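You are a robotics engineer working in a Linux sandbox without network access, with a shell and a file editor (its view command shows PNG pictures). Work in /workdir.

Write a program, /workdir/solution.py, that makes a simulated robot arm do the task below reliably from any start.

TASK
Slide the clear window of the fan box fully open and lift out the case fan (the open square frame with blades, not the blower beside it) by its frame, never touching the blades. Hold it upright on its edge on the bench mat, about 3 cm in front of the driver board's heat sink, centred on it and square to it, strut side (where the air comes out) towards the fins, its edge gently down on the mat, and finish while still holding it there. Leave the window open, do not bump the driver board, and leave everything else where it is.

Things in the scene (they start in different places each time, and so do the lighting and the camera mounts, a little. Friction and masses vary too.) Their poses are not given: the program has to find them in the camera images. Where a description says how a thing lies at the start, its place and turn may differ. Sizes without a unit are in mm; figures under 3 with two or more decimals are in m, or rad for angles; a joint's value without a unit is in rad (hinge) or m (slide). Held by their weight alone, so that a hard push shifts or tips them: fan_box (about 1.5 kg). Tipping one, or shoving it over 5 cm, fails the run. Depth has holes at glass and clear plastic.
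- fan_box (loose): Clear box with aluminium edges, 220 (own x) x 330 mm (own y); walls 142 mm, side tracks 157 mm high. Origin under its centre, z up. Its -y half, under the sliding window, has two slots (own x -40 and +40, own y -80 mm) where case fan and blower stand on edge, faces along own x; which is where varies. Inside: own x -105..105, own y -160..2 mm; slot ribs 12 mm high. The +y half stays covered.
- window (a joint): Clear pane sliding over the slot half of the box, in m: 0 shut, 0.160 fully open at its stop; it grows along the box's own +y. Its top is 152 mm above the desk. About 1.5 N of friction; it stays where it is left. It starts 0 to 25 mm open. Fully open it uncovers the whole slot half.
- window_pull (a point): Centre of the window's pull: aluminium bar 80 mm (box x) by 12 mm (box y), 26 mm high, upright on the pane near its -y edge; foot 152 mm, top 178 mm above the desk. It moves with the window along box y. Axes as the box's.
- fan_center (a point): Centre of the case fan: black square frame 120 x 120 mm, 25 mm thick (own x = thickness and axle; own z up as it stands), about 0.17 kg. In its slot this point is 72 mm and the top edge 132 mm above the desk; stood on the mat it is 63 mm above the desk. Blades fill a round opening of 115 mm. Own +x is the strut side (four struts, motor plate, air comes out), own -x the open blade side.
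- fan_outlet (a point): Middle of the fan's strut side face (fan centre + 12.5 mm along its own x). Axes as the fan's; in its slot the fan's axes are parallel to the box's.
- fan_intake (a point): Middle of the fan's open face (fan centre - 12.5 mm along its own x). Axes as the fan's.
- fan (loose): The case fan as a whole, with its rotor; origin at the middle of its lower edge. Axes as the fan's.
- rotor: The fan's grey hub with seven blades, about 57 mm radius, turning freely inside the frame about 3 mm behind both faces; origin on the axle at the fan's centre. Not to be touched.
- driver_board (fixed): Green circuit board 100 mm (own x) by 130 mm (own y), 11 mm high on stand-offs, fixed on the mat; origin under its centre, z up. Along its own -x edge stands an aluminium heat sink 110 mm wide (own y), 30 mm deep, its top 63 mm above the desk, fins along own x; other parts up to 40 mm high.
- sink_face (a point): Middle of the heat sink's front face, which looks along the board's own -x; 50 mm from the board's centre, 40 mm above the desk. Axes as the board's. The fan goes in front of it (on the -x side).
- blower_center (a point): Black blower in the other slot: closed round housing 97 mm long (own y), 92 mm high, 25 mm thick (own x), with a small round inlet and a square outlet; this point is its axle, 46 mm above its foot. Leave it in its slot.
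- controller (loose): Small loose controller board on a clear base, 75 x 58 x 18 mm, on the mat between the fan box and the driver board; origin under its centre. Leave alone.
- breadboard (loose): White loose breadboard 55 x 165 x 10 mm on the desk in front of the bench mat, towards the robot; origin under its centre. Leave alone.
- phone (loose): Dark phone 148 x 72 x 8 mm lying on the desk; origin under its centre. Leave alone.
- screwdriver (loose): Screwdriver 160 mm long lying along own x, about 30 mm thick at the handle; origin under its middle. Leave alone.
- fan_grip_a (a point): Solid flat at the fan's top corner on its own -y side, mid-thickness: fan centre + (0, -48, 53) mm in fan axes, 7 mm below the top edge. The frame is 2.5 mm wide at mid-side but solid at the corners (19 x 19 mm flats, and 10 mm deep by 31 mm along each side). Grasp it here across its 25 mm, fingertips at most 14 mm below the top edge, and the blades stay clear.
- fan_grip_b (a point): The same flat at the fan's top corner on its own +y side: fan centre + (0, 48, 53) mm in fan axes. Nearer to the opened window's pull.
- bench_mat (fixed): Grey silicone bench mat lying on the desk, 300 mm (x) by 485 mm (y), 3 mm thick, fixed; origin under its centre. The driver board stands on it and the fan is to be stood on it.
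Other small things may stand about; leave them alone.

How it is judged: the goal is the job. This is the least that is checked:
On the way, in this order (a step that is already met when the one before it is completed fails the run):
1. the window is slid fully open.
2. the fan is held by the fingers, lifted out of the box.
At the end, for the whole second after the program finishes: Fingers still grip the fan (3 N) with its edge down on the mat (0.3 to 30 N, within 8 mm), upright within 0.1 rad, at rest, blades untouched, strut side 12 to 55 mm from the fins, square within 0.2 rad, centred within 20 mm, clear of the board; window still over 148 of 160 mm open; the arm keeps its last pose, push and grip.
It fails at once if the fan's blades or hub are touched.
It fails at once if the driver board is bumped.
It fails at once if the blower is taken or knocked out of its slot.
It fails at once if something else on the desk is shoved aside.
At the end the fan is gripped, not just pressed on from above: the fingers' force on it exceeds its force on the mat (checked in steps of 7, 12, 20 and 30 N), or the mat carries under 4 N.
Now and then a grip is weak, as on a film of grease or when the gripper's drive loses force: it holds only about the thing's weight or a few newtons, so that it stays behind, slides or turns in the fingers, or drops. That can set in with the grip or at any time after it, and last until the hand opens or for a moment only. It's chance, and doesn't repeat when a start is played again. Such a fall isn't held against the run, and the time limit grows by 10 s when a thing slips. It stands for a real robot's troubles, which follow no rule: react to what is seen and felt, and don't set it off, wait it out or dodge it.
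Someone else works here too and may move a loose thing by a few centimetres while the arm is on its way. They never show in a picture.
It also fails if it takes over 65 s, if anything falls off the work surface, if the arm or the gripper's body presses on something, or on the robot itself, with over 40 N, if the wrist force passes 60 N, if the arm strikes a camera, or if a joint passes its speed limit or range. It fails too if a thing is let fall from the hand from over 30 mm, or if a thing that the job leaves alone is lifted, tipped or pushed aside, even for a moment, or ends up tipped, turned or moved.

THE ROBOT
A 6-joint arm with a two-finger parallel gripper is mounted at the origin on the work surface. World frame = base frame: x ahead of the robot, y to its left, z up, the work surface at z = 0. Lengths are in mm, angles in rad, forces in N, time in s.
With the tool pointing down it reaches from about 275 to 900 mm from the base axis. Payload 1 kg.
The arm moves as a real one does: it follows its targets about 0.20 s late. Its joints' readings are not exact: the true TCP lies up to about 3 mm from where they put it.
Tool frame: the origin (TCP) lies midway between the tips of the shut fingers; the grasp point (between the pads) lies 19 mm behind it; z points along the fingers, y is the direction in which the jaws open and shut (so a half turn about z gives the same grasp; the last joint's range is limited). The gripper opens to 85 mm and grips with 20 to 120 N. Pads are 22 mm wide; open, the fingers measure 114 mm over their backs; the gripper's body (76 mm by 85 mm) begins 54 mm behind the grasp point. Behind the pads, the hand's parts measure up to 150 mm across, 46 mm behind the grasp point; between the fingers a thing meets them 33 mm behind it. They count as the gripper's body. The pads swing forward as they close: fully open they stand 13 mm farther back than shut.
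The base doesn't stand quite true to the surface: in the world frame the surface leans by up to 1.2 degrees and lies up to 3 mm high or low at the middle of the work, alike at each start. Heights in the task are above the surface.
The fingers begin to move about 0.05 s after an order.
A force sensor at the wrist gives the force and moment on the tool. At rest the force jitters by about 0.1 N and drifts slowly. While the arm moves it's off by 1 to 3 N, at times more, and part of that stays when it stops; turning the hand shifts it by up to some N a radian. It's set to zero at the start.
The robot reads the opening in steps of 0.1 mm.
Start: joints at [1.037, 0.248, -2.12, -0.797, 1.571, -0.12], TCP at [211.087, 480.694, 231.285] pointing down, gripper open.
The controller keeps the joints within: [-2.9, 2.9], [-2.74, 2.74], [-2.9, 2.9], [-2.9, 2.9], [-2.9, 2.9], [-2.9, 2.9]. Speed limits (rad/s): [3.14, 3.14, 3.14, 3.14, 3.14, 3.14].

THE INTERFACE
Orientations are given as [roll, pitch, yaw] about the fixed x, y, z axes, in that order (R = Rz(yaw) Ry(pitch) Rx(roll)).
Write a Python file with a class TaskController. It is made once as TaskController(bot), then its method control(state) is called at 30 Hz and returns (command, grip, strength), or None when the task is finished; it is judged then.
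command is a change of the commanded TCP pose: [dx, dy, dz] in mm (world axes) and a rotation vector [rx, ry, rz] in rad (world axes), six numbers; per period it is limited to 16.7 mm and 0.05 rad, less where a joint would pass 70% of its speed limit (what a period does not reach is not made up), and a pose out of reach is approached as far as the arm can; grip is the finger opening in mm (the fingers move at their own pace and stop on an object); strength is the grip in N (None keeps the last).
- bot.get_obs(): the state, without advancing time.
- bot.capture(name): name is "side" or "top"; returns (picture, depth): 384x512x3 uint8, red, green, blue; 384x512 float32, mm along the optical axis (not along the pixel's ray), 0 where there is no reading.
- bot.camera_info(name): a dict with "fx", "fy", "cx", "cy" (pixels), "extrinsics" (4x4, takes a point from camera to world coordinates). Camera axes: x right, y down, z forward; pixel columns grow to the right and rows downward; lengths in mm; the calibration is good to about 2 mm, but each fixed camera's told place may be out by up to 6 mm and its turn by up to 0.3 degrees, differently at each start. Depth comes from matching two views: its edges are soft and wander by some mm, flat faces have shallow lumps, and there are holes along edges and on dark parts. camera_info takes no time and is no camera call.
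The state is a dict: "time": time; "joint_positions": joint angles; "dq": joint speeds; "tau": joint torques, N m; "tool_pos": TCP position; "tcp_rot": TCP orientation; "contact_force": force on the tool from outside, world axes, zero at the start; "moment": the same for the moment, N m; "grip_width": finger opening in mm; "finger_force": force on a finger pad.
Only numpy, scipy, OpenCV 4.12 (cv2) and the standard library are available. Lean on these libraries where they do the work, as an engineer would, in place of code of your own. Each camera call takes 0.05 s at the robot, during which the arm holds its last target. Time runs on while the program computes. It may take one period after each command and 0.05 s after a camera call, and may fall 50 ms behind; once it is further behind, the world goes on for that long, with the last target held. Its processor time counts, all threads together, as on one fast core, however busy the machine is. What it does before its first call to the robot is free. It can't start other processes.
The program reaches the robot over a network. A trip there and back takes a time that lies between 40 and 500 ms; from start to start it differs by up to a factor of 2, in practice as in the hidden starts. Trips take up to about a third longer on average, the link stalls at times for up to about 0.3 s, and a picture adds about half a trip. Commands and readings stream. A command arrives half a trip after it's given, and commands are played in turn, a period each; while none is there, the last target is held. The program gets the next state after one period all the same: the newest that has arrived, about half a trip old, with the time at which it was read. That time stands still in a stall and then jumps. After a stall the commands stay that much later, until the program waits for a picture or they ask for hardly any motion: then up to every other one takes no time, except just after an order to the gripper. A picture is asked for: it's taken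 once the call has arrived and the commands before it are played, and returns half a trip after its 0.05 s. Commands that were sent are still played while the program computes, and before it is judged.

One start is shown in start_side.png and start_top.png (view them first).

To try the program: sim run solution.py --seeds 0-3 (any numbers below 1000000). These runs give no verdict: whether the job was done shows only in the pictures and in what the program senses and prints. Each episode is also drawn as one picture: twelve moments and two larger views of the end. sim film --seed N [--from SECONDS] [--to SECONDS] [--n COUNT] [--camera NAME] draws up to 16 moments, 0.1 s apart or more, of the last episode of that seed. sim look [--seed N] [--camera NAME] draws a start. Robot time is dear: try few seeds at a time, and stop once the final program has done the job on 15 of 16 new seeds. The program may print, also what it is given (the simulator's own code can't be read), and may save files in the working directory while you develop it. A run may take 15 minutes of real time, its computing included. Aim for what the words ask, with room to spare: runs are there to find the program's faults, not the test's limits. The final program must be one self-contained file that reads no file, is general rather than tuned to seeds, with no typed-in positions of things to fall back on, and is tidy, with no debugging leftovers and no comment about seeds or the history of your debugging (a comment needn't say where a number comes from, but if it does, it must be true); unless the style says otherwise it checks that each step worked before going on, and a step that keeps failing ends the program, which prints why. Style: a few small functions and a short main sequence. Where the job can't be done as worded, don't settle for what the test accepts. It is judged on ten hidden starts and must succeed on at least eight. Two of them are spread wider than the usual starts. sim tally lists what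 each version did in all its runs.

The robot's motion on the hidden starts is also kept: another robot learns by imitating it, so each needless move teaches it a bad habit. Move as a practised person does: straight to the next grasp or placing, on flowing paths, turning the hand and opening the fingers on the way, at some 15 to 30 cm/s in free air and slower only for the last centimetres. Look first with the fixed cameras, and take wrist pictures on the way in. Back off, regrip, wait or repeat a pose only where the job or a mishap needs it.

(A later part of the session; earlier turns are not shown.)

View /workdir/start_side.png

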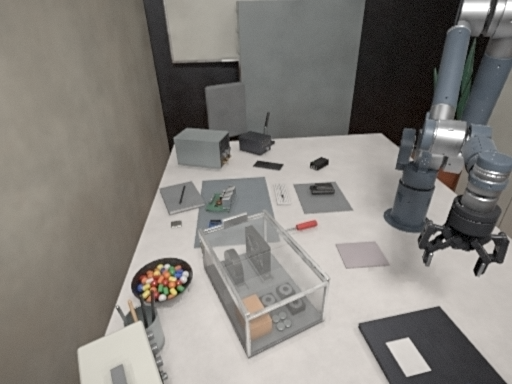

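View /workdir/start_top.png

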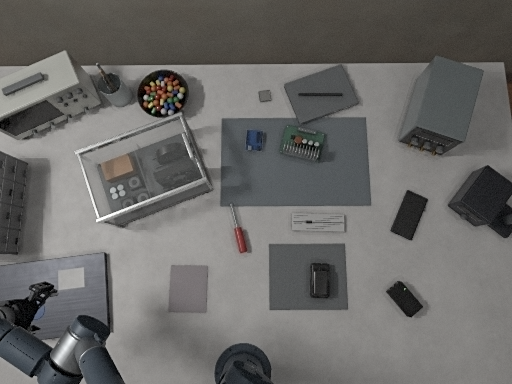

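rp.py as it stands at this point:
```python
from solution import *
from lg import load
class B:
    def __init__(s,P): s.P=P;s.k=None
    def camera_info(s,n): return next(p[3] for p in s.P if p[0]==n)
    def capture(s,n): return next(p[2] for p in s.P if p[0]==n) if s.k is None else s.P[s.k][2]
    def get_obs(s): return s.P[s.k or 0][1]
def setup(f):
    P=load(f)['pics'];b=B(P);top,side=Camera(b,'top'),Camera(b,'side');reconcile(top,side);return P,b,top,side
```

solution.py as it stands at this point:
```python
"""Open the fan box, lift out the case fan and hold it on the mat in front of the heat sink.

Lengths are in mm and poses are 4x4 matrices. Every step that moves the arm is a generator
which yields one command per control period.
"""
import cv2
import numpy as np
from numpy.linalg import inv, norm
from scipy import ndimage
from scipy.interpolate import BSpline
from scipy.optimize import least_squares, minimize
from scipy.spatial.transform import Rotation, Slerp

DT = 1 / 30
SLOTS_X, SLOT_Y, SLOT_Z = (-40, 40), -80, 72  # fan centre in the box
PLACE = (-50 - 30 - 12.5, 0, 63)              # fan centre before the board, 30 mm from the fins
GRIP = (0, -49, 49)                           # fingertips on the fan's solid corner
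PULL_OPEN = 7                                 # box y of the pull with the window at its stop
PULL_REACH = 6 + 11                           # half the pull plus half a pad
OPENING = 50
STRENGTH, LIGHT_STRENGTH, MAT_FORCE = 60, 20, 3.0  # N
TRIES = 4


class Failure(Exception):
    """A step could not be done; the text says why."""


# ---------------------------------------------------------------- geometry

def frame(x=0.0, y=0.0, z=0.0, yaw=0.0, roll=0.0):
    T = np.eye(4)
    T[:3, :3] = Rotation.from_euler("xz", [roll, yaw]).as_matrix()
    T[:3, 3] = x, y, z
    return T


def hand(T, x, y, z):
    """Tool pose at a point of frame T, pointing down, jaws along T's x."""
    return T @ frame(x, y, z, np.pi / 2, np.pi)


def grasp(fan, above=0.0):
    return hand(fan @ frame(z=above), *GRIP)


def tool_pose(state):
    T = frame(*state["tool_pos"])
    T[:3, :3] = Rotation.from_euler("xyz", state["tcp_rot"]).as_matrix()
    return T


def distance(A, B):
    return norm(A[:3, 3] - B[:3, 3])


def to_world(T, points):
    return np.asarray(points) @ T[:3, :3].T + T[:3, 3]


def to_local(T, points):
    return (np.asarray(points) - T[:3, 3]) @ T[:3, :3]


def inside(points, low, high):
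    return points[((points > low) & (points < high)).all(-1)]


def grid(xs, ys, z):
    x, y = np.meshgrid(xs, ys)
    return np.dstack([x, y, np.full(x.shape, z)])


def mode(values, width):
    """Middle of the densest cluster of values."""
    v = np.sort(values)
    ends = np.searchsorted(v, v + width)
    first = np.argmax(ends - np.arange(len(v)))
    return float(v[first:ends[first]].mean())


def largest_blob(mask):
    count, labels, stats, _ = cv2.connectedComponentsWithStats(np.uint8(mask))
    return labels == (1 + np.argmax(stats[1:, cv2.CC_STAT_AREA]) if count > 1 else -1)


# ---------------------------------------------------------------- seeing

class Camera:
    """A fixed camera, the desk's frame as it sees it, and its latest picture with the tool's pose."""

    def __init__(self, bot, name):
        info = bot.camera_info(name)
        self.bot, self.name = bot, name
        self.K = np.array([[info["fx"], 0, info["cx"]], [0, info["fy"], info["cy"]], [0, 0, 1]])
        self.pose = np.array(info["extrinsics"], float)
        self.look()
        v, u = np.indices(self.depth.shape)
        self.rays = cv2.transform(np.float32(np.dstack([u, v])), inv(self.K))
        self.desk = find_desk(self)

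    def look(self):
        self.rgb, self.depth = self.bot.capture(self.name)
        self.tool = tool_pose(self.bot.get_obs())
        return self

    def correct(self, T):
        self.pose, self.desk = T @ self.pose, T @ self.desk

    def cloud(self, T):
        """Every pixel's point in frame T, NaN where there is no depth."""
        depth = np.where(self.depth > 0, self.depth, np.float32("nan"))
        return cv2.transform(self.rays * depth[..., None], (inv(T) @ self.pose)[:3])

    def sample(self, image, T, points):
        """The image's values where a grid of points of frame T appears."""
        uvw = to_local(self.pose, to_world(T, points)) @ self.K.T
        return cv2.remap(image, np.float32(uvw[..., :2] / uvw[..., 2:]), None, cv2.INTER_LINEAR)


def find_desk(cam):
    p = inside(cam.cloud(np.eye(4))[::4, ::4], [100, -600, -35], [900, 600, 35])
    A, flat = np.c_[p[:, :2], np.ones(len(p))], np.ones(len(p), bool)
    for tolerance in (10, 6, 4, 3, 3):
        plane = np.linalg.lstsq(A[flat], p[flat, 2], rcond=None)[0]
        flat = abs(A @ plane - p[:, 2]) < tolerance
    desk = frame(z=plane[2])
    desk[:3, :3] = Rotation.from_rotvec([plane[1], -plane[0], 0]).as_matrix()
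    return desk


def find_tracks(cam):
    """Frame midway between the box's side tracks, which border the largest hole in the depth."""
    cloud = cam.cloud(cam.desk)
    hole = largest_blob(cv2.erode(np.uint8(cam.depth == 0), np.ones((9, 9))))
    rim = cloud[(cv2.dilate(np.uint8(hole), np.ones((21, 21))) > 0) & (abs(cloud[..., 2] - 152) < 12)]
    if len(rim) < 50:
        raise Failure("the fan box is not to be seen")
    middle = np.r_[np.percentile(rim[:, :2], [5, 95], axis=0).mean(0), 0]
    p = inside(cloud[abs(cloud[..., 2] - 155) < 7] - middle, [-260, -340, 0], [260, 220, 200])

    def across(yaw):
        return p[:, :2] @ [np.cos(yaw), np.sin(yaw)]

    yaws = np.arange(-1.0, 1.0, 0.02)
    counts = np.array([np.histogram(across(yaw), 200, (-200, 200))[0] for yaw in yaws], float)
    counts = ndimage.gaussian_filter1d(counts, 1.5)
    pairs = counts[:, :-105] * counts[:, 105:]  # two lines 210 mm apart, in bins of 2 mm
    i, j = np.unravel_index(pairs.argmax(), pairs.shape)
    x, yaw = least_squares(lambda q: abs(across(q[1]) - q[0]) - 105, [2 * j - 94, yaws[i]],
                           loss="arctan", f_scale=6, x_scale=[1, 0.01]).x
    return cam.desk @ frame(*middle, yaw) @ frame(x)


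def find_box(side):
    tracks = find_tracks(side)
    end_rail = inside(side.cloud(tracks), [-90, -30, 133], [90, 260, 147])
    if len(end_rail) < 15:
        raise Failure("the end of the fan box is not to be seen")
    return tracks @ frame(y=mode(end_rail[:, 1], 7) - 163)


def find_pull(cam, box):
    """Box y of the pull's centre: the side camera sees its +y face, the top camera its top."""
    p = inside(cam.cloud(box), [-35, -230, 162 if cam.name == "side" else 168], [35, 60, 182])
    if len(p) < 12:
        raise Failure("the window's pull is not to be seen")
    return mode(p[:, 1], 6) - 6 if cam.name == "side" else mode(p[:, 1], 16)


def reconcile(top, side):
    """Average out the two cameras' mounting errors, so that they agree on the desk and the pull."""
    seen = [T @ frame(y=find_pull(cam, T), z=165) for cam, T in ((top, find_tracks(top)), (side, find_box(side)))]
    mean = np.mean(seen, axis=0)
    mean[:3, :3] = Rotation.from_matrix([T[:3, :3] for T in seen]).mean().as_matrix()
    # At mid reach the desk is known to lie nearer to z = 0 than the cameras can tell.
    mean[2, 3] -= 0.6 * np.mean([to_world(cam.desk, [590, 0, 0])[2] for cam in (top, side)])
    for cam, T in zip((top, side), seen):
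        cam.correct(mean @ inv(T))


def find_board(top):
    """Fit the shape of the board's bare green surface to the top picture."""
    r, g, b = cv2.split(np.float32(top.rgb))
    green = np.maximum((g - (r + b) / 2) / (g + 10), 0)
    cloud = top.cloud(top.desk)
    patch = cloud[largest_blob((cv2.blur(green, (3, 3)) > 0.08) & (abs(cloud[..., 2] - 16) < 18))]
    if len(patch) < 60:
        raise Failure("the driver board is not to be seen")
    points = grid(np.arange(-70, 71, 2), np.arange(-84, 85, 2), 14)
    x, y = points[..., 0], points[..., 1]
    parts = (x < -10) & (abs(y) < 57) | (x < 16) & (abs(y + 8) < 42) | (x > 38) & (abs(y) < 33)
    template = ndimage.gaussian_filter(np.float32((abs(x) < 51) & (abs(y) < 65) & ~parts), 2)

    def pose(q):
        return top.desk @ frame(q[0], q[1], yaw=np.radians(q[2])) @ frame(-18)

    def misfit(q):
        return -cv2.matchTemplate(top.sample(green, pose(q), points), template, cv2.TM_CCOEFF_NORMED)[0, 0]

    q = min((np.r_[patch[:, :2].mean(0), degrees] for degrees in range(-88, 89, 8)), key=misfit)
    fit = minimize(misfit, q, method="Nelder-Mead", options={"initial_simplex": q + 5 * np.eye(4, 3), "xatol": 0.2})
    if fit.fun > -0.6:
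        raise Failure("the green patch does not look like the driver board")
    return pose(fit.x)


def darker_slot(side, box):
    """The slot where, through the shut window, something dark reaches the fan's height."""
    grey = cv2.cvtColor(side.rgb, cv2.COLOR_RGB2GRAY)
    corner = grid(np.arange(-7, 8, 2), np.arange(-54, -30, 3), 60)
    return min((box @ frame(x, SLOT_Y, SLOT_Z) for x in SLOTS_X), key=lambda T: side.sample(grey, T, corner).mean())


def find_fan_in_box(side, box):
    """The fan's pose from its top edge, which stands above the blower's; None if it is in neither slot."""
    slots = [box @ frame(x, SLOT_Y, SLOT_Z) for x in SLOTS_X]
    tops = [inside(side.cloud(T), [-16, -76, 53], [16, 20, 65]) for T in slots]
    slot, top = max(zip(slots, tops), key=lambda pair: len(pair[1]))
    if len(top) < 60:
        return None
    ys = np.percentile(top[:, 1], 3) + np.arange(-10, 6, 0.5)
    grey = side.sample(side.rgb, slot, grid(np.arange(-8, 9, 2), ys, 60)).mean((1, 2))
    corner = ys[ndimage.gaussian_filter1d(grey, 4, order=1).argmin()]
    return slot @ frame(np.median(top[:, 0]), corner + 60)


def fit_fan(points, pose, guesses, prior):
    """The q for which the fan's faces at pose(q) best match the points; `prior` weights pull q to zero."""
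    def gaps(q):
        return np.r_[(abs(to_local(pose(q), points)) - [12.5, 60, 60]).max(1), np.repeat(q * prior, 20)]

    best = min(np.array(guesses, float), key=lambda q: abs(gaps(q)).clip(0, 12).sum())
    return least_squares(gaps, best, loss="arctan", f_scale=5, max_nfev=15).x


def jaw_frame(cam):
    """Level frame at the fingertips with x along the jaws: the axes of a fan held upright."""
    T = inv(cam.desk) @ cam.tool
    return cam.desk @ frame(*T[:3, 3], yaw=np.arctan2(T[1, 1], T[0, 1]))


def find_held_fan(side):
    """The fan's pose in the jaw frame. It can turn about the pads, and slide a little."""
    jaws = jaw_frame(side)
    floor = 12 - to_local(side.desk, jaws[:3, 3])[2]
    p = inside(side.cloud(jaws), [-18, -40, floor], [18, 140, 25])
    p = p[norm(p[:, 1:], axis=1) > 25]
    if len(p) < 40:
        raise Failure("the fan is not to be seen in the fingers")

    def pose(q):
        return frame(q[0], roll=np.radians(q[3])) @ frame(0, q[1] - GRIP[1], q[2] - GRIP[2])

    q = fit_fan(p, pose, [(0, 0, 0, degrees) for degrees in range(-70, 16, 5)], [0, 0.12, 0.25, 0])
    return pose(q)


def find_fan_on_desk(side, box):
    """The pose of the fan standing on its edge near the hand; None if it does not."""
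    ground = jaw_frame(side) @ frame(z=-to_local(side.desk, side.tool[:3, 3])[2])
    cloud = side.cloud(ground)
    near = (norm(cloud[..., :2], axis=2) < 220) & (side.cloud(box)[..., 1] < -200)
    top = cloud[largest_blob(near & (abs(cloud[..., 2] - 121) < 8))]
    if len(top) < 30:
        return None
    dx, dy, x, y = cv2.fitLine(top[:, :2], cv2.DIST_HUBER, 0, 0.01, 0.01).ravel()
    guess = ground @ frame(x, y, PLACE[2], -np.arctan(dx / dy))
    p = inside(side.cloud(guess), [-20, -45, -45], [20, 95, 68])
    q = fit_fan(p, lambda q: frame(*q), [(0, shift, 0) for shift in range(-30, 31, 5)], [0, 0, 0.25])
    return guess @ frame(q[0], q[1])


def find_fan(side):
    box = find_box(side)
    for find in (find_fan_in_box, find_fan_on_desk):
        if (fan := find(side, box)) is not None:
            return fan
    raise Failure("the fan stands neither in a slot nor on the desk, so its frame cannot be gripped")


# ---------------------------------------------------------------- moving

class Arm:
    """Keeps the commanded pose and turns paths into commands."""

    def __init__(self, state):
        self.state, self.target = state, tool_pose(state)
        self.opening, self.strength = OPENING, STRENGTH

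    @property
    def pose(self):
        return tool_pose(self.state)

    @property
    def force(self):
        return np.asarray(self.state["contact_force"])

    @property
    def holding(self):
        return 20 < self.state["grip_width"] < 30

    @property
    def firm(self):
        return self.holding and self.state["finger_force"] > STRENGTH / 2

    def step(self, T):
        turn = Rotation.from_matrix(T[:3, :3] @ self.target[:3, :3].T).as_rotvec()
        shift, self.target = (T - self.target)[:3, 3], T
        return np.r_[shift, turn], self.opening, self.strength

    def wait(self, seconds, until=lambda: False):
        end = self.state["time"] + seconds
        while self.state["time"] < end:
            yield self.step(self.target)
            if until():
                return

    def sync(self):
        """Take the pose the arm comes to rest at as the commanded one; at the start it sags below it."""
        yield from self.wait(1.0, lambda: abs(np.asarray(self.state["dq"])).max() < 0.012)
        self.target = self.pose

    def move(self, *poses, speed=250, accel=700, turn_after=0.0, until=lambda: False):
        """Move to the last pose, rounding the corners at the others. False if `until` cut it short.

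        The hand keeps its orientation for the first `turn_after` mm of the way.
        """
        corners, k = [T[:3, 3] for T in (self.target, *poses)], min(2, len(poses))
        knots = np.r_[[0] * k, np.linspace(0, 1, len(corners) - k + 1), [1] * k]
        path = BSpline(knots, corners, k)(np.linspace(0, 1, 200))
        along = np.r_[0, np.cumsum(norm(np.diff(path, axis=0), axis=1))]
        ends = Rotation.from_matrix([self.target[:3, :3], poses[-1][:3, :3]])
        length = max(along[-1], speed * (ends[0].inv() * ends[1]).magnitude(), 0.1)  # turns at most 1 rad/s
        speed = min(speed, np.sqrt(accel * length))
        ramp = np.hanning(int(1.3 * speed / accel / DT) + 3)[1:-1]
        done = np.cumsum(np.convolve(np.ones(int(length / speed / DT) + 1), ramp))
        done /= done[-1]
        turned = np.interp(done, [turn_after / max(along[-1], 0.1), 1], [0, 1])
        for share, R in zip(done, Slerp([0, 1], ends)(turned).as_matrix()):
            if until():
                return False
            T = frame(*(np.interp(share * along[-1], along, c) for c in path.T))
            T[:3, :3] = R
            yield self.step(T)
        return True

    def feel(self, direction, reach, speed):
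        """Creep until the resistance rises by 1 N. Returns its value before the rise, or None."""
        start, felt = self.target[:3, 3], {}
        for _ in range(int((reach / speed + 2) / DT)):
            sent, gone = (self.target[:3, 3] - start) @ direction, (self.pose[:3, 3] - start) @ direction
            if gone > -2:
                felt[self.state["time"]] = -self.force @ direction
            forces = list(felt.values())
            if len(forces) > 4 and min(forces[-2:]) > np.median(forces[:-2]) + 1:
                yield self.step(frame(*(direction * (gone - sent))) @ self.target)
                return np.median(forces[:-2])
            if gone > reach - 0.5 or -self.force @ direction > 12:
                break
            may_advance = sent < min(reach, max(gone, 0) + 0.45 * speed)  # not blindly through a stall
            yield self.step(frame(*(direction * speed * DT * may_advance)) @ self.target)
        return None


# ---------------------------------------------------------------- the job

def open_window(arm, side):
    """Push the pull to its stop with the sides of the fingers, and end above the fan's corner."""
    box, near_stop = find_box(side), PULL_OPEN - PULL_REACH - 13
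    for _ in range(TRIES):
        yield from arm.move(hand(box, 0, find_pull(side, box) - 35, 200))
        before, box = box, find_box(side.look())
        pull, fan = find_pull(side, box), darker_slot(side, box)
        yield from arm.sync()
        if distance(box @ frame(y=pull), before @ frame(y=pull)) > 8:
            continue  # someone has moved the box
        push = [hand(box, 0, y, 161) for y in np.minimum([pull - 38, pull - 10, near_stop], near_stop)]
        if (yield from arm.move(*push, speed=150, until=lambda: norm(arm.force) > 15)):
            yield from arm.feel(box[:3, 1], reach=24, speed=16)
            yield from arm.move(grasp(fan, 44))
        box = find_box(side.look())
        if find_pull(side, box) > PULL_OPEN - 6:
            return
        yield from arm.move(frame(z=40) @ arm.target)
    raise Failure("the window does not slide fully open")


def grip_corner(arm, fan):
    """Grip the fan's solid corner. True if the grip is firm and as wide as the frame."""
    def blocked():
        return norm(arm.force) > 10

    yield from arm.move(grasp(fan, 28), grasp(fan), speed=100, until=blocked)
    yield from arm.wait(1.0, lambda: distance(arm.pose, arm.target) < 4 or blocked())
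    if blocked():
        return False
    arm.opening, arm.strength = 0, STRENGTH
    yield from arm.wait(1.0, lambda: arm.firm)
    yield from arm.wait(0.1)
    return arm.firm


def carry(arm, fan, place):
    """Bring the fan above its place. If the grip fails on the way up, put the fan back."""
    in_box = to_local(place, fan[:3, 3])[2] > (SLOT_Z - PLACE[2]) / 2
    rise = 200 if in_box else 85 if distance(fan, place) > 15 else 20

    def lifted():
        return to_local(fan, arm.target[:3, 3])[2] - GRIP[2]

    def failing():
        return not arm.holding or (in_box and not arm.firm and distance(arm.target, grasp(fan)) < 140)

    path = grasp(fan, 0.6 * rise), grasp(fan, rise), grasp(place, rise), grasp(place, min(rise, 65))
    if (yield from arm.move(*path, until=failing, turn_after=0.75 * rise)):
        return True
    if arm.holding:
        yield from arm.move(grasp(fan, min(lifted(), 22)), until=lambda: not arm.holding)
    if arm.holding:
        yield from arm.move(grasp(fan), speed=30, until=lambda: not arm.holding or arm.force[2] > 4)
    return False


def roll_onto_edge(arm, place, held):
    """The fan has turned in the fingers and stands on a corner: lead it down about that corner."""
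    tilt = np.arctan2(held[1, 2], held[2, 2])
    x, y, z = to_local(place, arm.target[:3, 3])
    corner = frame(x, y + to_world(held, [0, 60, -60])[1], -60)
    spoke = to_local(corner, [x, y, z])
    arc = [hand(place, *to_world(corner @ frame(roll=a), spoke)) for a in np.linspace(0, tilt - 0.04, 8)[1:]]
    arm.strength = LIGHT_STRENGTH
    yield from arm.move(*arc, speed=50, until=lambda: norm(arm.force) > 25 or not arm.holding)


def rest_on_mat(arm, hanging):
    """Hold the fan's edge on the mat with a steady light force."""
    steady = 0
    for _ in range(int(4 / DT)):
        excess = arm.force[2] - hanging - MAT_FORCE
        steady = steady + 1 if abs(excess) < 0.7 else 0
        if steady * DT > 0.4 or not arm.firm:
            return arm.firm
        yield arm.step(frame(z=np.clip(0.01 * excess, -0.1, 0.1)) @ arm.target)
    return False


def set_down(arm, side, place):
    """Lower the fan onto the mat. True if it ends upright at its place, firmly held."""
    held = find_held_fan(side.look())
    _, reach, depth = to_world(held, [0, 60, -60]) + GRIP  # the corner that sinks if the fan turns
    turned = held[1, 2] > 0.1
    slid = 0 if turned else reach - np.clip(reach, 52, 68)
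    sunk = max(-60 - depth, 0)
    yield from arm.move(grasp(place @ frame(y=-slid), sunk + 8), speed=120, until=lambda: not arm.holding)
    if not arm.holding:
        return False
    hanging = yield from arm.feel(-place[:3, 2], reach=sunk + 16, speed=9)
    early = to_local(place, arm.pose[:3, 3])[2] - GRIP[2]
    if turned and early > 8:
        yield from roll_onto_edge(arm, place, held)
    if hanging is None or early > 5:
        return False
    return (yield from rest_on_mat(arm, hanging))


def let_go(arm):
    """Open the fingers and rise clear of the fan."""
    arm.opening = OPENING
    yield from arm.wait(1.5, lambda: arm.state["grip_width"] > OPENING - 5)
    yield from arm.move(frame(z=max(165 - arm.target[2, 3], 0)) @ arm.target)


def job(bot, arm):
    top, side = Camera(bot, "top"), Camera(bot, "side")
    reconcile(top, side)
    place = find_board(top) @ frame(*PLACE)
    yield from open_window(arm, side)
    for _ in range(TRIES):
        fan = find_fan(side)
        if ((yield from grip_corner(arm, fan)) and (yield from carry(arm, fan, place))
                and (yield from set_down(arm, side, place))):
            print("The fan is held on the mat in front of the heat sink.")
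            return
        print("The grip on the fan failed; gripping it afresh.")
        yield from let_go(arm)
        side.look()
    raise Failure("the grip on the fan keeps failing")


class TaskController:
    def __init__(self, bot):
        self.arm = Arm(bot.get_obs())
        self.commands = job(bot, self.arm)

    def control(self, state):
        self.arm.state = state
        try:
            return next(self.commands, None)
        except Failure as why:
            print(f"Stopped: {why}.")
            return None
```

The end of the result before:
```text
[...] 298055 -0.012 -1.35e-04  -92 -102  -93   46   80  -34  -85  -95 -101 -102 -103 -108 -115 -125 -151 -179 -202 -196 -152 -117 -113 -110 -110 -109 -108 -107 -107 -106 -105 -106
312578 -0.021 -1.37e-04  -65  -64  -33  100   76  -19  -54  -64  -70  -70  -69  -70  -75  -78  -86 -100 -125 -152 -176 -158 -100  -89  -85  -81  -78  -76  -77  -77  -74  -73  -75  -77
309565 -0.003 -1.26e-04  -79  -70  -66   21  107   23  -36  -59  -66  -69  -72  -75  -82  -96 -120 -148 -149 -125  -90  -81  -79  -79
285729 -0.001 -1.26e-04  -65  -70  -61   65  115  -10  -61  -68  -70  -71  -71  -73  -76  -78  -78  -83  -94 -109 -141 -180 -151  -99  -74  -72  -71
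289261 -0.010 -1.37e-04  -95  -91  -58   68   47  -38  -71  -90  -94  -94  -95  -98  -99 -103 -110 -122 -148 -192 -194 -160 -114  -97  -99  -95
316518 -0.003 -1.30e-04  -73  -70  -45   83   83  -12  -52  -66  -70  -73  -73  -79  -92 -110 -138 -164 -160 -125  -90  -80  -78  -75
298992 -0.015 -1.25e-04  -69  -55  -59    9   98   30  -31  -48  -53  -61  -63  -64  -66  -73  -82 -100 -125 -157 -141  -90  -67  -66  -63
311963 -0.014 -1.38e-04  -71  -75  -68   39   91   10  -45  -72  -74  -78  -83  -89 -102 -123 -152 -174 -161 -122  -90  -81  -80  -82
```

```bash
cd /workdir; cat > ed.py <<'E'
s=open('work.py').read()
def sub(a,b,new):
    global s
    i=s.index(a);j=s.index(b,i);s=s[:i]+new+s[j:]
def rep(a,b):
    global s
    assert a in s,a
    s=s.replace(a,b)
def save():
    open('work.py','w').write(s);open('solution.py','w').write(''.join(l for l in s.splitlines(1) if '#D' not in l));open('dev.py','w').write(s+open('wrap.txt').read())
E
sed -i 's/HOLD=20/HOLD=25/' wrap.txt
python3 - <<'E'
from ed import *
rep('import cv2\n','from collections import deque\n\nimport cv2\n')
rep('GRIP = (0, -49, 49) ','GRIP = (0, -48, 48) ')
rep('OPENING = 50\nSTRENGTH, LIGHT_STRENGTH, MAT_FORCE = 60, 20, 3.0  # N\n','CREEP = 7                                     # last stretch above the mat, done by feel\nOPENING = 52\nSTRENGTH, LIGHT_STRENGTH = 90, 20             # N\n')
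rep('''        self.state, self.target = state, tool_pose(state)
        self.opening, self.strength = OPENING, STRENGTH
''','''        self.state, self.recent = state, deque([state], 12)
        self.target, self.opening, self.strength = tool_pose(state), OPENING, STRENGTH
        self.empty_twist = 0.0

    def update(self, state):
        if state["time"] > self.state["time"]:
            self.state = state
            self.recent.append(state)
''')
rep('''    @property
    def holding''','''    @property
    def twist(self):
        """Recent moment about the jaws' axis in N m, less the part that accelerates the hand."""
        sideways, jaws = self.pose[:3, :2].T
        t, y, moment = np.array([(s["time"], sideways @ s["tool_pos"], jaws @ s["moment"]) for s in self.recent]).T
        accel = 2 * np.polyfit(t - t[0], y, 2)[0]
        return np.average(moment, weights=np.hanning(len(t) + 2)[1:-1]) + 1.25e-4 * accel

    @property
    def holding''')
rep('> STRENGTH / 2','> STRENGTH / 3')
rep('        self.arm.state = state\n','        self.arm.update(state)\n')
rep('accel=700, turn_after=0.0,','accel=600, straight=(0, 0),')
rep('for the first `turn_after` mm of the way','over the first and last `straight` mm of the way')
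rep('np.interp(done, [turn_after / max(along[-1], 0.1), 1], [0, 1])','np.interp(done * length, [straight[0], length - straight[1]], [0, 1])')
rep('''            yield from arm.feel(box[:3, 1], reach=24, speed=16)
            print("stop", to_local(box, arm.pose[:3, 3]))  #D
''','''            if (yield from arm.feel(box[:3, 1], reach=24, speed=15)) is not None:
                # Where the stop is felt tells how far the camera and the arm disagree.
                error = to_local(box, arm.pose[:3, 3])[1] - (PULL_OPEN - PULL_REACH)
                print("stop", error)  #D
                side.correct(frame(*box[:3, 1] * np.clip(error, -6, 6)))
                box = frame(*box[:3, 1] * np.clip(error, -6, 6)) @ box  #D
''')
rep('    arm.opening, arm.strength = 0, STRENGTH\n','    arm.opening, arm.strength, arm.empty_twist = 0, STRENGTH, arm.twist\n')
sub('def carry(','def roll_onto','''def carry(arm, fan, place):
    """Bring the fan to just above its place, stopping higher if it has slipped. False if it stays behind."""
    x, y, z = to_local(place, fan[:3, 3])
    in_box = z > (SLOT_Z - PLACE[2]) / 2
    rise = 200 if in_box or abs(x) > 15 or abs(y) > 150 else 22

    def interrupted():
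        if in_box and distance(arm.target, grasp(fan)) < 140:
            return not arm.firm
        if rise > 80 and distance(arm.target, grasp(place)) < 80:
            print("%.3f" % (arm.twist - arm.empty_twist), end=" ")  #D
            # Held upright by a corner, the fan twists the hand with its weight.
            return not arm.firm or arm.twist - arm.empty_twist > -0.04
        return not arm.holding

    path = grasp(fan, 0.6 * rise), grasp(fan, rise), grasp(place, rise), grasp(place, CREEP)
    yield from arm.move(*path, straight=(0.75 * rise, 0.4 * rise), until=interrupted)
    print("carried", arm.state["time"], arm.target[:3, 3], arm.state["grip_width"], arm.state["finger_force"])  #D
    if in_box and distance(arm.target, grasp(fan)) < 140:
        yield from arm.move(grasp(fan, min(height(arm.target, fan), 22)), until=lambda: not arm.holding)
        yield from arm.move(grasp(fan), speed=30, until=lambda: not arm.holding or arm.force[2] > 4)
        return False
    return arm.holding


''')
rep('def tool_pose(','''def height(tool, fan):
    """How far the tool is above its grasp on the fan."""
    return to_local(fan, tool[:3, 3])[2] - GRIP[2]


def tool_pose(''')
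sub('def find_held_fan','def find_fan_on_desk','''def find_droop(side):
    """The angle by which the held fan has turned about the pads, its +y side sinking."""
    jaws = jaw_frame(side)
    floor = 12 - to_local(side.desk, jaws[:3, 3])[2]
    p = inside(side.cloud(jaws), [-18, -40, floor], [18, 140, 25])
    p = p[norm(p[:, 1:], axis=1) > 25]

    def pose(q):
        return frame(q[0], roll=-np.radians(q[3])) @ frame(0, q[1] - GRIP[1], q[2] - GRIP[2])

    q = fit_fan(p, pose, [(0, 0, 0, degrees) for degrees in range(0, 71, 5)], [0, 0.2, 0.2, 0])
    print("held", len(p), q)  #D
    return max(np.radians(q[3]), 0)


''')
sub('def roll_onto','def let_go','''def roll_onto_edge(arm, place, spoke, droop):
    """Lead a fan that stands on a corner, at the end of `spoke` from the fingers, down onto its edge."""
    corner = to_local(place, arm.target[:3, 3]) + spoke
    arc = [hand(place, *corner - to_world(frame(roll=a), spoke)) for a in np.linspace(0, droop - 0.04, 8)[1:]]
    arm.strength = LIGHT_STRENGTH
    yield from arm.move(*arc, speed=60,
                        until=lambda: norm(arm.force) > 25 or not arm.holding or height(arm.target, place) < 2)
    yield from arm.wait(0.2)
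    print("rolled", height(arm.target, place), arm.force)  #D


def rest_on_mat(arm, hanging):
    """See that the fan's edge stays on the mat with a few newtons."""
    for _ in range(8):
        yield from arm.wait(0.5, lambda: not arm.firm)
        pressing = arm.force[2] - hanging
        print("rest", arm.state["time"], pressing, arm.firm)  #D
        if 2 < pressing < 8 or not arm.firm:
            return arm.firm
        yield arm.step(frame(z=0.4 if pressing > 5 else -0.4) @ arm.target)
    return False


def set_down(arm, side, place):
    """Lower the fan onto the mat. True if it ends upright at its place, firmly held."""
    droop = 0
    if height(arm.target, place) > CREEP + 1:
        yield from arm.wait(0.3)
        droop = find_droop(side.look())
    spoke = to_world(frame(roll=-droop), np.subtract([0, 60, -60], GRIP))
    sunk = -spoke[2] - GRIP[2] - 60
    if height(arm.target, place) > CREEP + 1:
        yield from arm.move(grasp(place, sunk + 2 * CREEP), speed=120, until=lambda: not arm.holding)
    if not arm.holding:
        return False
    hanging = yield from arm.feel(-place[:3, 2], reach=height(arm.target, place) + CREEP, speed=6)
    early = height(arm.pose, place)
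    print("mat", arm.state["time"], hanging, "early", early, "sunk", sunk)  #D
    if droop > 0.1 and early > 10:
        yield from roll_onto_edge(arm, place, spoke, droop)
    return hanging is not None and early < 6 and (yield from rest_on_mat(arm, hanging))


''')
save()
E
sim run dev.py --seeds 19-21
```

```text
seed 19: ran (15.96 s, 0.17 s of it while the program computed)
  peaks (forces smoothed over 0.04 s; joint_speed as a share of its limit): {'wrist_N': 6.32, 'joint_speed': 0.26}
  printed:
    data/r_311963.pkl
    moved [-0.09  0.25 -0.  ]
    stop -1.3905740376764886
    nudged [1.15 2.77 0.02] pull 6.98099422454834
    top [0, 177] [  1.26 -22.42  58.47] -62.71837 -63.71836853027344
    grip 8.3667 [ 1.09 -0.16  0.9 ] [-1.71 -0.15  2.76] 90.94825034961104
    -0.079 -0.079 -0.080 -0.080 -0.081 -0.082 -0.082 -0.083 -0.083 -0.083 -0.084 -0.083 -0.084 -0.084 -0.085 -0.086 carried 11.525 [ 499.15 -145.66  116.19] 22.572000000000003 90.3653794247657
    mat 12.9 -2.0262634701788436 early 0.9247241265981287 sunk 0.0
    rest 13.4333 7.3160975771332275 True
    The fan is held on the mat in front of the heat sink.
    END 13.4333 [-0.72  0.12  5.29]
    AFTER 14.575 [ 0.89 -0.23  2.53] 90.79789062961936
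seed 20: ran (17.66 s, 0.18 s of it while the program computed)
  peaks (forces smoothed over 0.04 s; joint_speed as a share of its limit): {'wrist_N': 7.0, 'joint_speed': 0.25}
  printed:
    data/r_310670.pkl
    moved [ 0.01 -0.19  0.  ]
    stop 5.27900596432293
    nudged [ 0.61  2.32 -0.  ] pull 6.649191856384277
    top [151, 0] [ -0.71 -21.51  59.66] -58.530518 -63.030517578125
    grip 9.5167 [ 1.29 -0.8   0.73] [-1.08 -0.51  3.48] 90.16306784469634
    -0.065 -0.066 -0.066 -0.067 -0.067 -0.067 -0.067 -0.066 -0.066 -0.066 -0.066 -0.067 -0.068 -0.069 -0.070 -0.072 carried 12.8833 [ 578.46 -248.44  121.42] 22.44 89.55242612399161
    mat 14.55 -1.486257959398221 early -0.8108912870923959 sunk 0.0
    rest 15.05 6.221567502708984 True
    The fan is held on the mat in front of the heat sink.
    END 15.05 [-1.06  0.11  4.74]
    AFTER 16.2583 [-0.7  -0.4   5.38] 90.34868077374995
seed 21: ran (15.72 s, 0.17 s of it while the program computed)
  peaks (forces smoothed over 0.04 s; joint_speed as a share of its limit): {'wrist_N': 5.63, 'joint_speed': 0.26}
  printed:
    data/r_310350.pkl
    moved [ 0.09 -0.15  0.  ]
    stop 0.65531835710118
    nudged [0.79 2.69 0.02] pull 7.715087890625
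    top [175, 0] [  0.5  -20.54  59.92] -54.19574 -58.19573974609375
    grip 8.075 [ 1.61 -0.33  0.82] [-1.35 -1.01  4.46] 90.42735645314679
    -0.062 -0.062 -0.062 -0.062 -0.063 -0.063 -0.063 -0.063 -0.063 -0.064 -0.064 -0.064 -0.064 -0.065 -0.065 -0.066 carried 11.475 [ 528.3  -139.42  117.69] 22.44 89.70536307664588
    mat 12.7417 -1.3430056690227894 early 1.447210775458288 sunk 0.0
    rest 13.2417 5.729916401892677 True
    The fan is held on the mat in front of the heat sink.
    END 13.2417 [-0.26  0.1   4.39]
    AFTER 14.35 [ 0.09 -0.07  5.42] 90.49919913522899
seed 19 drawn, picture: /workdir/pics/film_25_19.png
seed 20 drawn, picture: /workdir/pics/film_25_20.png
seed 21 drawn, picture: /workdir/pics/film_25_21.png
3 run
```

```bash
cd /workdir; python3 lg.py 311963; cat > fin.py <<'E'
from rp import *
import sys,io,contextlib
R=[]
for f in sys.argv[1:]:
    P,b,top,side=setup(f);board=find_board(top);b.k=len(P)-1;top.look();b.k-=1;side.look()
    p=inside(top.cloud(board),[-125,-20,114],[-60,90,130]);pl=find_pull(side,find_box(side))
    a=top.sample(top.rgb,board,grid(np.arange(-160,60,.7),np.arange(110,-110,-.7),123))[...,::-1].copy()
    cv2.rectangle(a,(int(55/.7),int(50/.7)),(int(80/.7),int(170/.7)),(0,0,255))
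    u=side.K@to_local(side.pose,to_world(board,[-70,0,70]));u,v=(u[:2]/u[2]).astype(int)
    R.append(np.vstack([a,cv2.resize(side.rgb[v-35:v+35,u-35:u+35,::-1],a.shape[:2],interpolation=cv2.INTER_CUBIC)]))
    if len(p)>10: print(f,'gap %.1f  off-centre %.1f  droop %.1f deg  pull %.1f'%(-62.5-np.median(p[:,0]),np.percentile(p[:,1],98)-58,np.degrees(find_droop(side)),pl))
while len(R)>6 and len(R)%6:R.append(R[0]*0)
cv2.imwrite('pics/c.png',(255*(np.vstack([np.hstack(R[k:k+6]) for k in range(0,len(R),6)])/255)**.7).astype('u1'))
E
python3 fin.py 311963 310670 310350
```

View /workdir/pics/p.png

View /workdir/pics/c.png

```text
311963 gap 27.6  off-centre -5.7  droop 0.0 deg  pull 7.4
310670 gap 28.1  off-centre -12.0  droop 1.8 deg  pull 6.9
310350 gap 31.2  off-centre -5.6  droop 0.0 deg  pull 7.4
```

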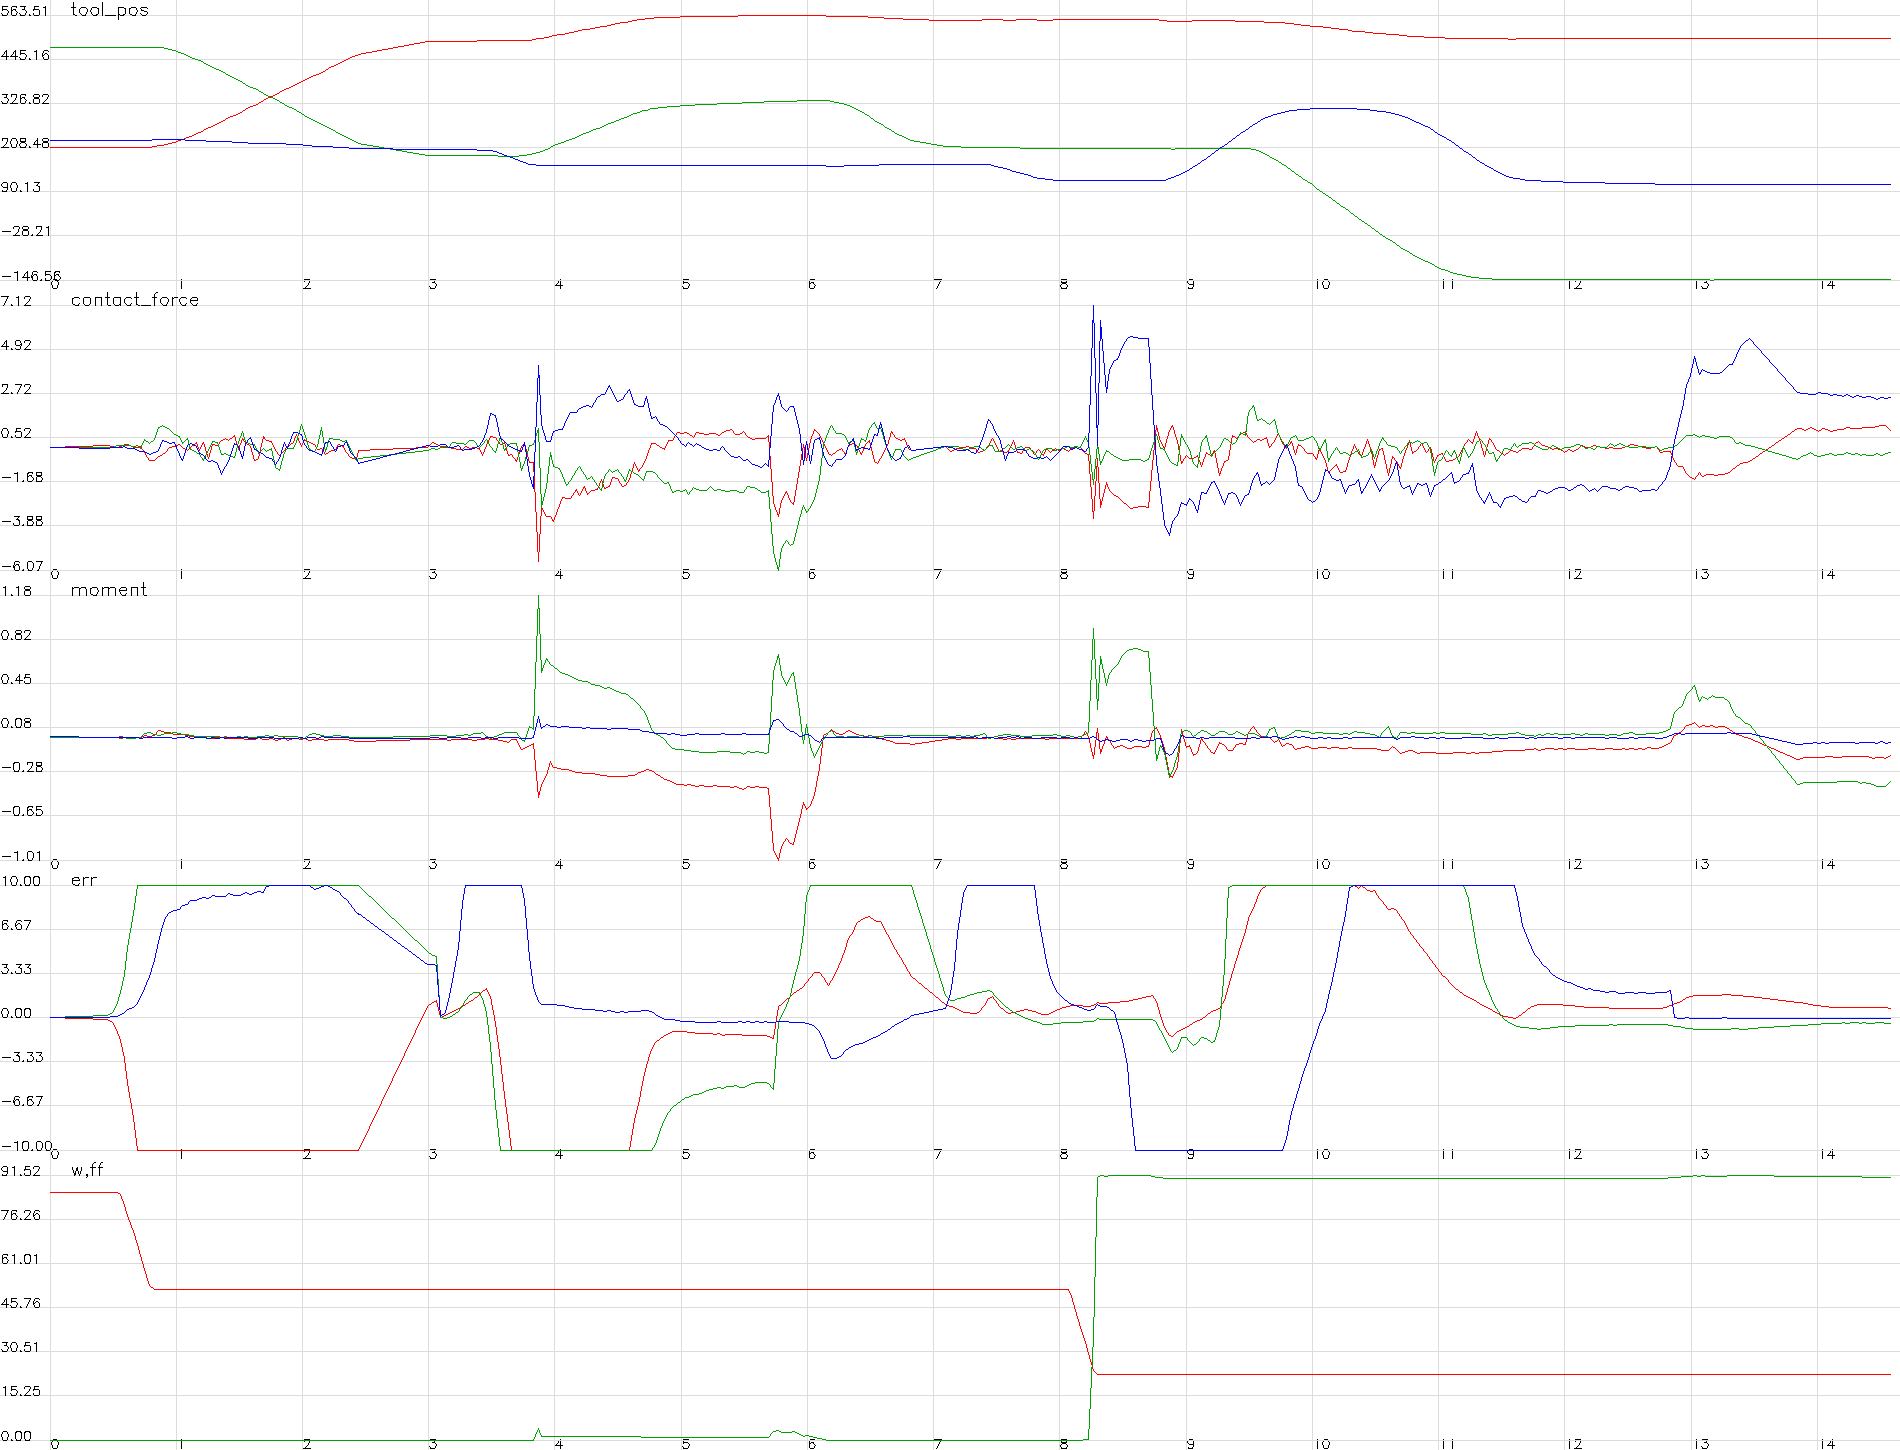

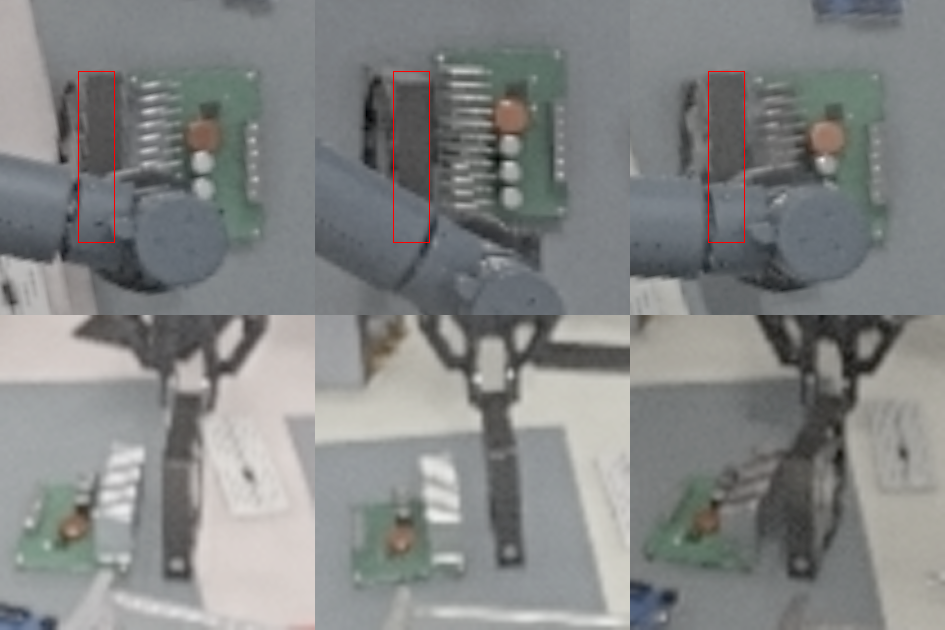

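```bash
cd /workdir; python3 - <<'E'
w=open('wrap.txt').read()
w=w.replace("        _p.dump(('st'","""        if FAULT and r is not None and not s.end:
            if not hasattr(s,'t0') and st['finger_force']>30: s.t0=st['time']
            if hasattr(s,'t0') and r[1]>30: s.t0=-99
            if hasattr(s,'t0') and FAULT[0]<st['time']-s.t0<FAULT[0]+FAULT[1]: r=(r[0],FAULT[2],20)
        _p.dump(('st'""").replace("HOLD=25","HOLD=25;FAULT=None")
open('wrap.txt','w').write(w)
from ed import *
rep('STRENGTH, LIGHT_STRENGTH = 90, 20 ','STRENGTH, LIGHT_STRENGTH = 80, 20 ')
rep('''    place = find_board(top) @ frame(*PLACE)
    yield from open_window(arm, side)
''','''    board_on_desk = inv(side.desk) @ find_board(top)
    yield from open_window(arm, side)
    place = side.desk @ board_on_desk @ frame(*PLACE)
''')
sub('def open_window','def grip_corner','''def push_pull(arm, side, box, pull):
    """Dip behind the pull and push it to its stop with the sides of the fingers. False if blocked."""
    stop = PULL_OPEN - PULL_REACH
    yield from arm.move(hand(box, 0, pull - 36, 161), hand(box, 0, pull - PULL_REACH - 5, 161), speed=150)
    if not (yield from arm.move(hand(box, 0, stop - 12, 161), speed=160, until=lambda: norm(arm.force) > 15)):
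        return False
    if (yield from arm.feel(box[:3, 1], reach=24, speed=15)) is not None:
        # Where the stop is felt tells how far the cameras and the arm disagree.
        error = to_local(box, arm.pose[:3, 3])[1] - stop
        print("stop", error)  #D
        side.correct(frame(*box[:3, 1] * np.clip(error, -6, 6)))
    return True


def open_window(arm, side):
    """Slide the window fully open, and end above the fan's corner with a fresh picture."""
    box = find_box(side)
    for _ in range(TRIES):
        yield from arm.move(hand(box, 0, find_pull(side, box) - 35, 200))
        before, box = box, find_box(side.look())
        pull, fan = find_pull(side, box), darker_slot(side, box)
        yield from arm.sync()
        print("moved", (box - before)[:3, 3])  #D
        if distance(box @ frame(y=pull), before @ frame(y=pull)) > 8:
            continue  # someone has moved the box
        if (yield from push_pull(arm, side, box, pull)):
            yield from arm.move(grasp(fan, 45))
        before = box  #D
        box = find_box(side.look())
        print("nudged+corr", (box - before)[:3, 3], "pull", find_pull(side, box))  #D
        if find_pull(side, box) > PULL_OPEN - 6:
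            return
        yield from arm.move(frame(z=40) @ arm.target)
    raise Failure("the window does not slide fully open")


''')
rep('''            print("%.3f" % (arm.twist - arm.empty_twist), end=" ")  #D\n''','')
rep('arm.state["grip_width"], arm.state["finger_force"])  #D\n    if in_box','arm.state["grip_width"], arm.state["finger_force"], arm.twist - arm.empty_twist)  #D\n    if in_box')
save()
E
f(){ sed "s/FAULT=None/FAULT=$2/" dev.py > devf.py; echo "== $2"; sim run devf.py --seeds $1; }; f 22 "(1.6,99,23)"; f 23 "(0.6,99,24)"; f 24 "(1.8,0.4,0)"
```

```text
== (1.6,99,23)
seed 22: ran (18.2 s, 0.17 s of it while the program computed)
  peaks (forces smoothed over 0.04 s; joint_speed as a share of its limit): {'wrist_N': 5.3, 'joint_speed': 0.26}
  printed:
    data/r_283179.pkl
    moved [ 0.22 -0.07  0.  ]
    stop 4.183156872482093
    nudged+corr [-1.27  8.02 -0.01] pull 6.960345268249512
    top [158, 0] [ -1.56 -20.99  58.55] -54.545525 -58.54552459716797
    grip 10.1333 [ 1.31 -0.47  0.71] [ 0.07 -0.4   2.74] 81.47316429465491
    carried 13.7 [ 557.24 -270.6   116.95] 23.232000000000003 64.95801929093432 -0.06794168488492998
    mat 15.0083 -1.3667418637727595 early 1.3893290450708662 sunk 0.0
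    rest 15.5417 5.76496740926613 True
    The fan is held on the mat in front of the heat sink.
    END 15.5417 [-0.27 -0.15  4.4 ]
    AFTER 16.7833 [ 0.64 -0.95  5.32] 65.69058100227267
seed 22 drawn, picture: /workdir/pics/film_26_22.png
1 run
== (0.6,99,24)
seed 23: ran (18.52 s, 0.17 s of it while the program computed)
  peaks (forces smoothed over 0.04 s; joint_speed as a share of its limit): {'wrist_N': 7.01, 'joint_speed': 0.26}
  printed:
    data/r_300956.pkl
    moved [-0.07  0.2  -0.  ]
    stop 7.817718824226706
    nudged+corr [2.28 7.94 0.02] pull 8.11112117767334
    top [126, 0] [  1.84 -19.03  60.28] -53.322777 -56.822776794433594
    grip 9.6 [ 1.36 -0.6   0.79] [-1.16 -0.09  3.22] 81.11259409692138
    carried 12.7833 [ 532.86 -196.47  120.53] 24.156 29.356114491820335 -0.07566940168062027
    mat 14.4333 -1.7129173719146509 early 0.2995197218241543 sunk 0.0
    rest 14.9333 8.42752451066614 True
    rest 15.5083 8.413496482858108 True
    rest 16.0333 2.902919829356886 True
    The fan is held on the mat in front of the heat sink.
    END 16.0333 [0.65 0.02 1.19]
    AFTER 17.15 [ 0.05  0.33 -1.09] 29.31117855012417
seed 23 drawn, picture: /workdir/pics/film_27_23.png
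1 run
== (1.8,0.4,0)
seed 24: ran (24.06 s, 0.18 s of it while the program computed)
  peaks (forces smoothed over 0.04 s; joint_speed as a share of its limit): {'wrist_N': 8.77, 'joint_speed': 0.25}
  printed:
    data/r_300488.pkl
    moved [-0.02  0.19 -0.  ]
    stop -1.5454819050653192
    nudged+corr [-0.25  1.32 -0.01] pull 7.623324394226074
    top [0, 162] [ -0.44 -20.75  60.22] -53.479656 -56.97965621948242
    grip 9.1333 [ 1.22 -0.6   0.97] [ 0.02 -0.32  1.38] 81.43562064389471
    carried 12.1667 [ 579.18 -111.47  117.87] 22.704 84.61110485717654 -0.06819729124266338
    mat 16.5 None early 7.786066528725904 sunk 0.0
    The grip on the fan failed; gripping it afresh.
    desk fan 100 364 -3.8141763 46.523903 0.040803958 [ 6.06 -9.96 -2.17]
    grip 18.9833 [ 1.31 -0.8   0.91] [-0.03  0.02  2.5 ] 83.22397269308567
    carried 19.6167 [ 579.18 -111.47  117.87] 22.704 82.71714891074225 -0.0613011711237597
    mat 21.0833 -1.464962145980412 early 0.9538391157255006 sunk 0.0
    rest 21.5917 5.860416939377979 True
    The fan is held on the mat in front of the heat sink.
    END 21.5917 [ 1.27 -0.12  4.4 ]
    AFTER 22.6833 [ 1.62 -0.24  5.  ] 83.53466005646624
seed 24 drawn, picture: /workdir/pics/film_28_24.png
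1 run
```

```bash
cd /workdir; python3 - <<'E'
from ed import *
rep('if 2 < pressing < 8 or','if 3 < pressing < 12 or')
rep('-self.force @ direction > 12','-self.force @ direction > 6 and len(forces) > 4')
rep('reach=24, speed=15','reach=26, speed=15')
rep('np.clip(error, -6, 6)','np.clip(error, -8, 8)')
rep('''            if len(forces) > 4 and min(forces[-2:]) > np.median(forces[:-2]) + 1:''','''            if len(forces) > 4 and min(forces[-2:]) > min(np.median(forces[:-2]) + 1, 5):''')
rep(' or -self.force @ direction > 6 and len(forces) > 4','')
rep('rises by 1 N. Returns its value before the rise, or None','rises by 1 N or passes 5 N. Returns its earlier value, or None')
save()
E
f(){ sed "s/FAULT=None/FAULT=$2/" dev.py > devf.py; echo "== $2"; sim run devf.py --seeds $1 | grep -v -e moved -e nudged -e 'top \['; }; f 25 "(1.7,99,24.8)"; f 26 "(0.5,99,24.9)"; f 27 "(1.7,0.5,24.7)"
```

```text
== (1.7,99,24.8)
seed 25: ran (24.43 s, 0.19 s of it while the program computed)
  peaks (forces smoothed over 0.04 s; joint_speed as a share of its limit): {'wrist_N': 5.32, 'joint_speed': 0.25}
  printed:
    data/r_285836.pkl
    stop 0.9601658480830668
    grip 9.3083 [ 1.87 -1.19  0.86] [ 0.84 -0.35  2.12] 80.44578557222849
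    carried 12.15 [ 586.44 -221.71  181.98] 24.816000000000003 14.793389198111981 -0.08551750347907834
    held 183 [0.34 0.18 0.03 1.18]
    mat 16.4417 -1.5966823514646964 early 0.5613069797352068 sunk 2.2034442698958685
    rest 16.4833 3.7808201089343147 False
    The grip on the fan failed; gripping it afresh.
    desk fan 66 177 -0.3088148 59.06718 -0.02817048 [ -0.64 -11.36  -1.88]
    grip 19.275 [ 1.3  -1.02  0.8 ] [-0.32  0.28  2.88] 79.9131967662106
    carried 19.8333 [ 588.33 -228.88  116.4 ] 23.1 79.3717401563481 -0.003905406378697504
    mat 21.2667 -1.597321546489621 early 0.7439726878771395 sunk 0.0
    rest 21.7667 6.450417553091992 True
    The fan is held on the mat in front of the heat sink.
    END 21.7667 [-0.35 -0.08  4.85]
    AFTER 23.0167 [ 0.22 -0.35  5.44] 80.09738192406076
seed 25 drawn, picture: /workdir/pics/film_29_25.png
1 run
== (0.5,99,24.9)
seed 26: ran (21.96 s, 0.16 s of it while the program computed)
  peaks (forces smoothed over 0.04 s; joint_speed as a share of its limit): {'wrist_N': 5.94, 'joint_speed': 0.22}
  printed:
    data/r_314788.pkl
    stop 2.490224560057734
    grip 9.2417 [ 1.35 -0.72  0.65] [ 0.01 -0.12  1.26] 81.30287736654282
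    carried 9.875 [582.69 185.11 209.41] 24.684 12.602533812168986 -0.02665720680129991
    The grip on the fan failed; gripping it afresh.
    grip 14.0083 [ 1.18 -0.48  0.65] [-1.71 -0.24  3.75] 81.3162249326706
    carried 17.4417 [ 541.46 -242.58  115.33] 22.968000000000004 80.61366509646177 -0.06629429133227192
    mat 18.8083 -1.6489240606803968 early 1.0998316168371005 sunk 0.0
    rest 19.3083 6.179144501671425 True
    The fan is held on the mat in front of the heat sink.
    END 19.3083 [-0.42  0.26  4.53]
    AFTER 20.5417 [ 0.35 -0.34  5.3 ] 81.42193581908941
seed 26 drawn, picture: /workdir/pics/film_30_26.png
1 run
== (1.7,0.5,24.7)
seed 27: ran (17.29 s, 0.19 s of it while the program computed)
  peaks (forces smoothed over 0.04 s; joint_speed as a share of its limit): {'wrist_N': 6.4, 'joint_speed': 0.22}
  printed:
    data/r_289227.pkl
    stop 2.5908300617681714
    grip 9.4 [ 1.26 -0.6   0.91] [-0.16 -0.24  2.45] 82.61722462484613
    carried 12.725 [ 617.81 -213.84  119.86] 22.704 82.62151943519711 -0.07781184985184843
    mat 14.325 -1.6313984420736451 early -0.5726841530605284 sunk 0.0
    rest 14.8333 4.098670774944678 True
    The fan is held on the mat in front of the heat sink.
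    END 14.8333 [-0.06  0.37  2.47]
    AFTER 15.925 [ 1.33 -0.38  4.73] 83.52316673146561
seed 27 drawn, picture: /workdir/pics/film_31_27.png
1 run
```

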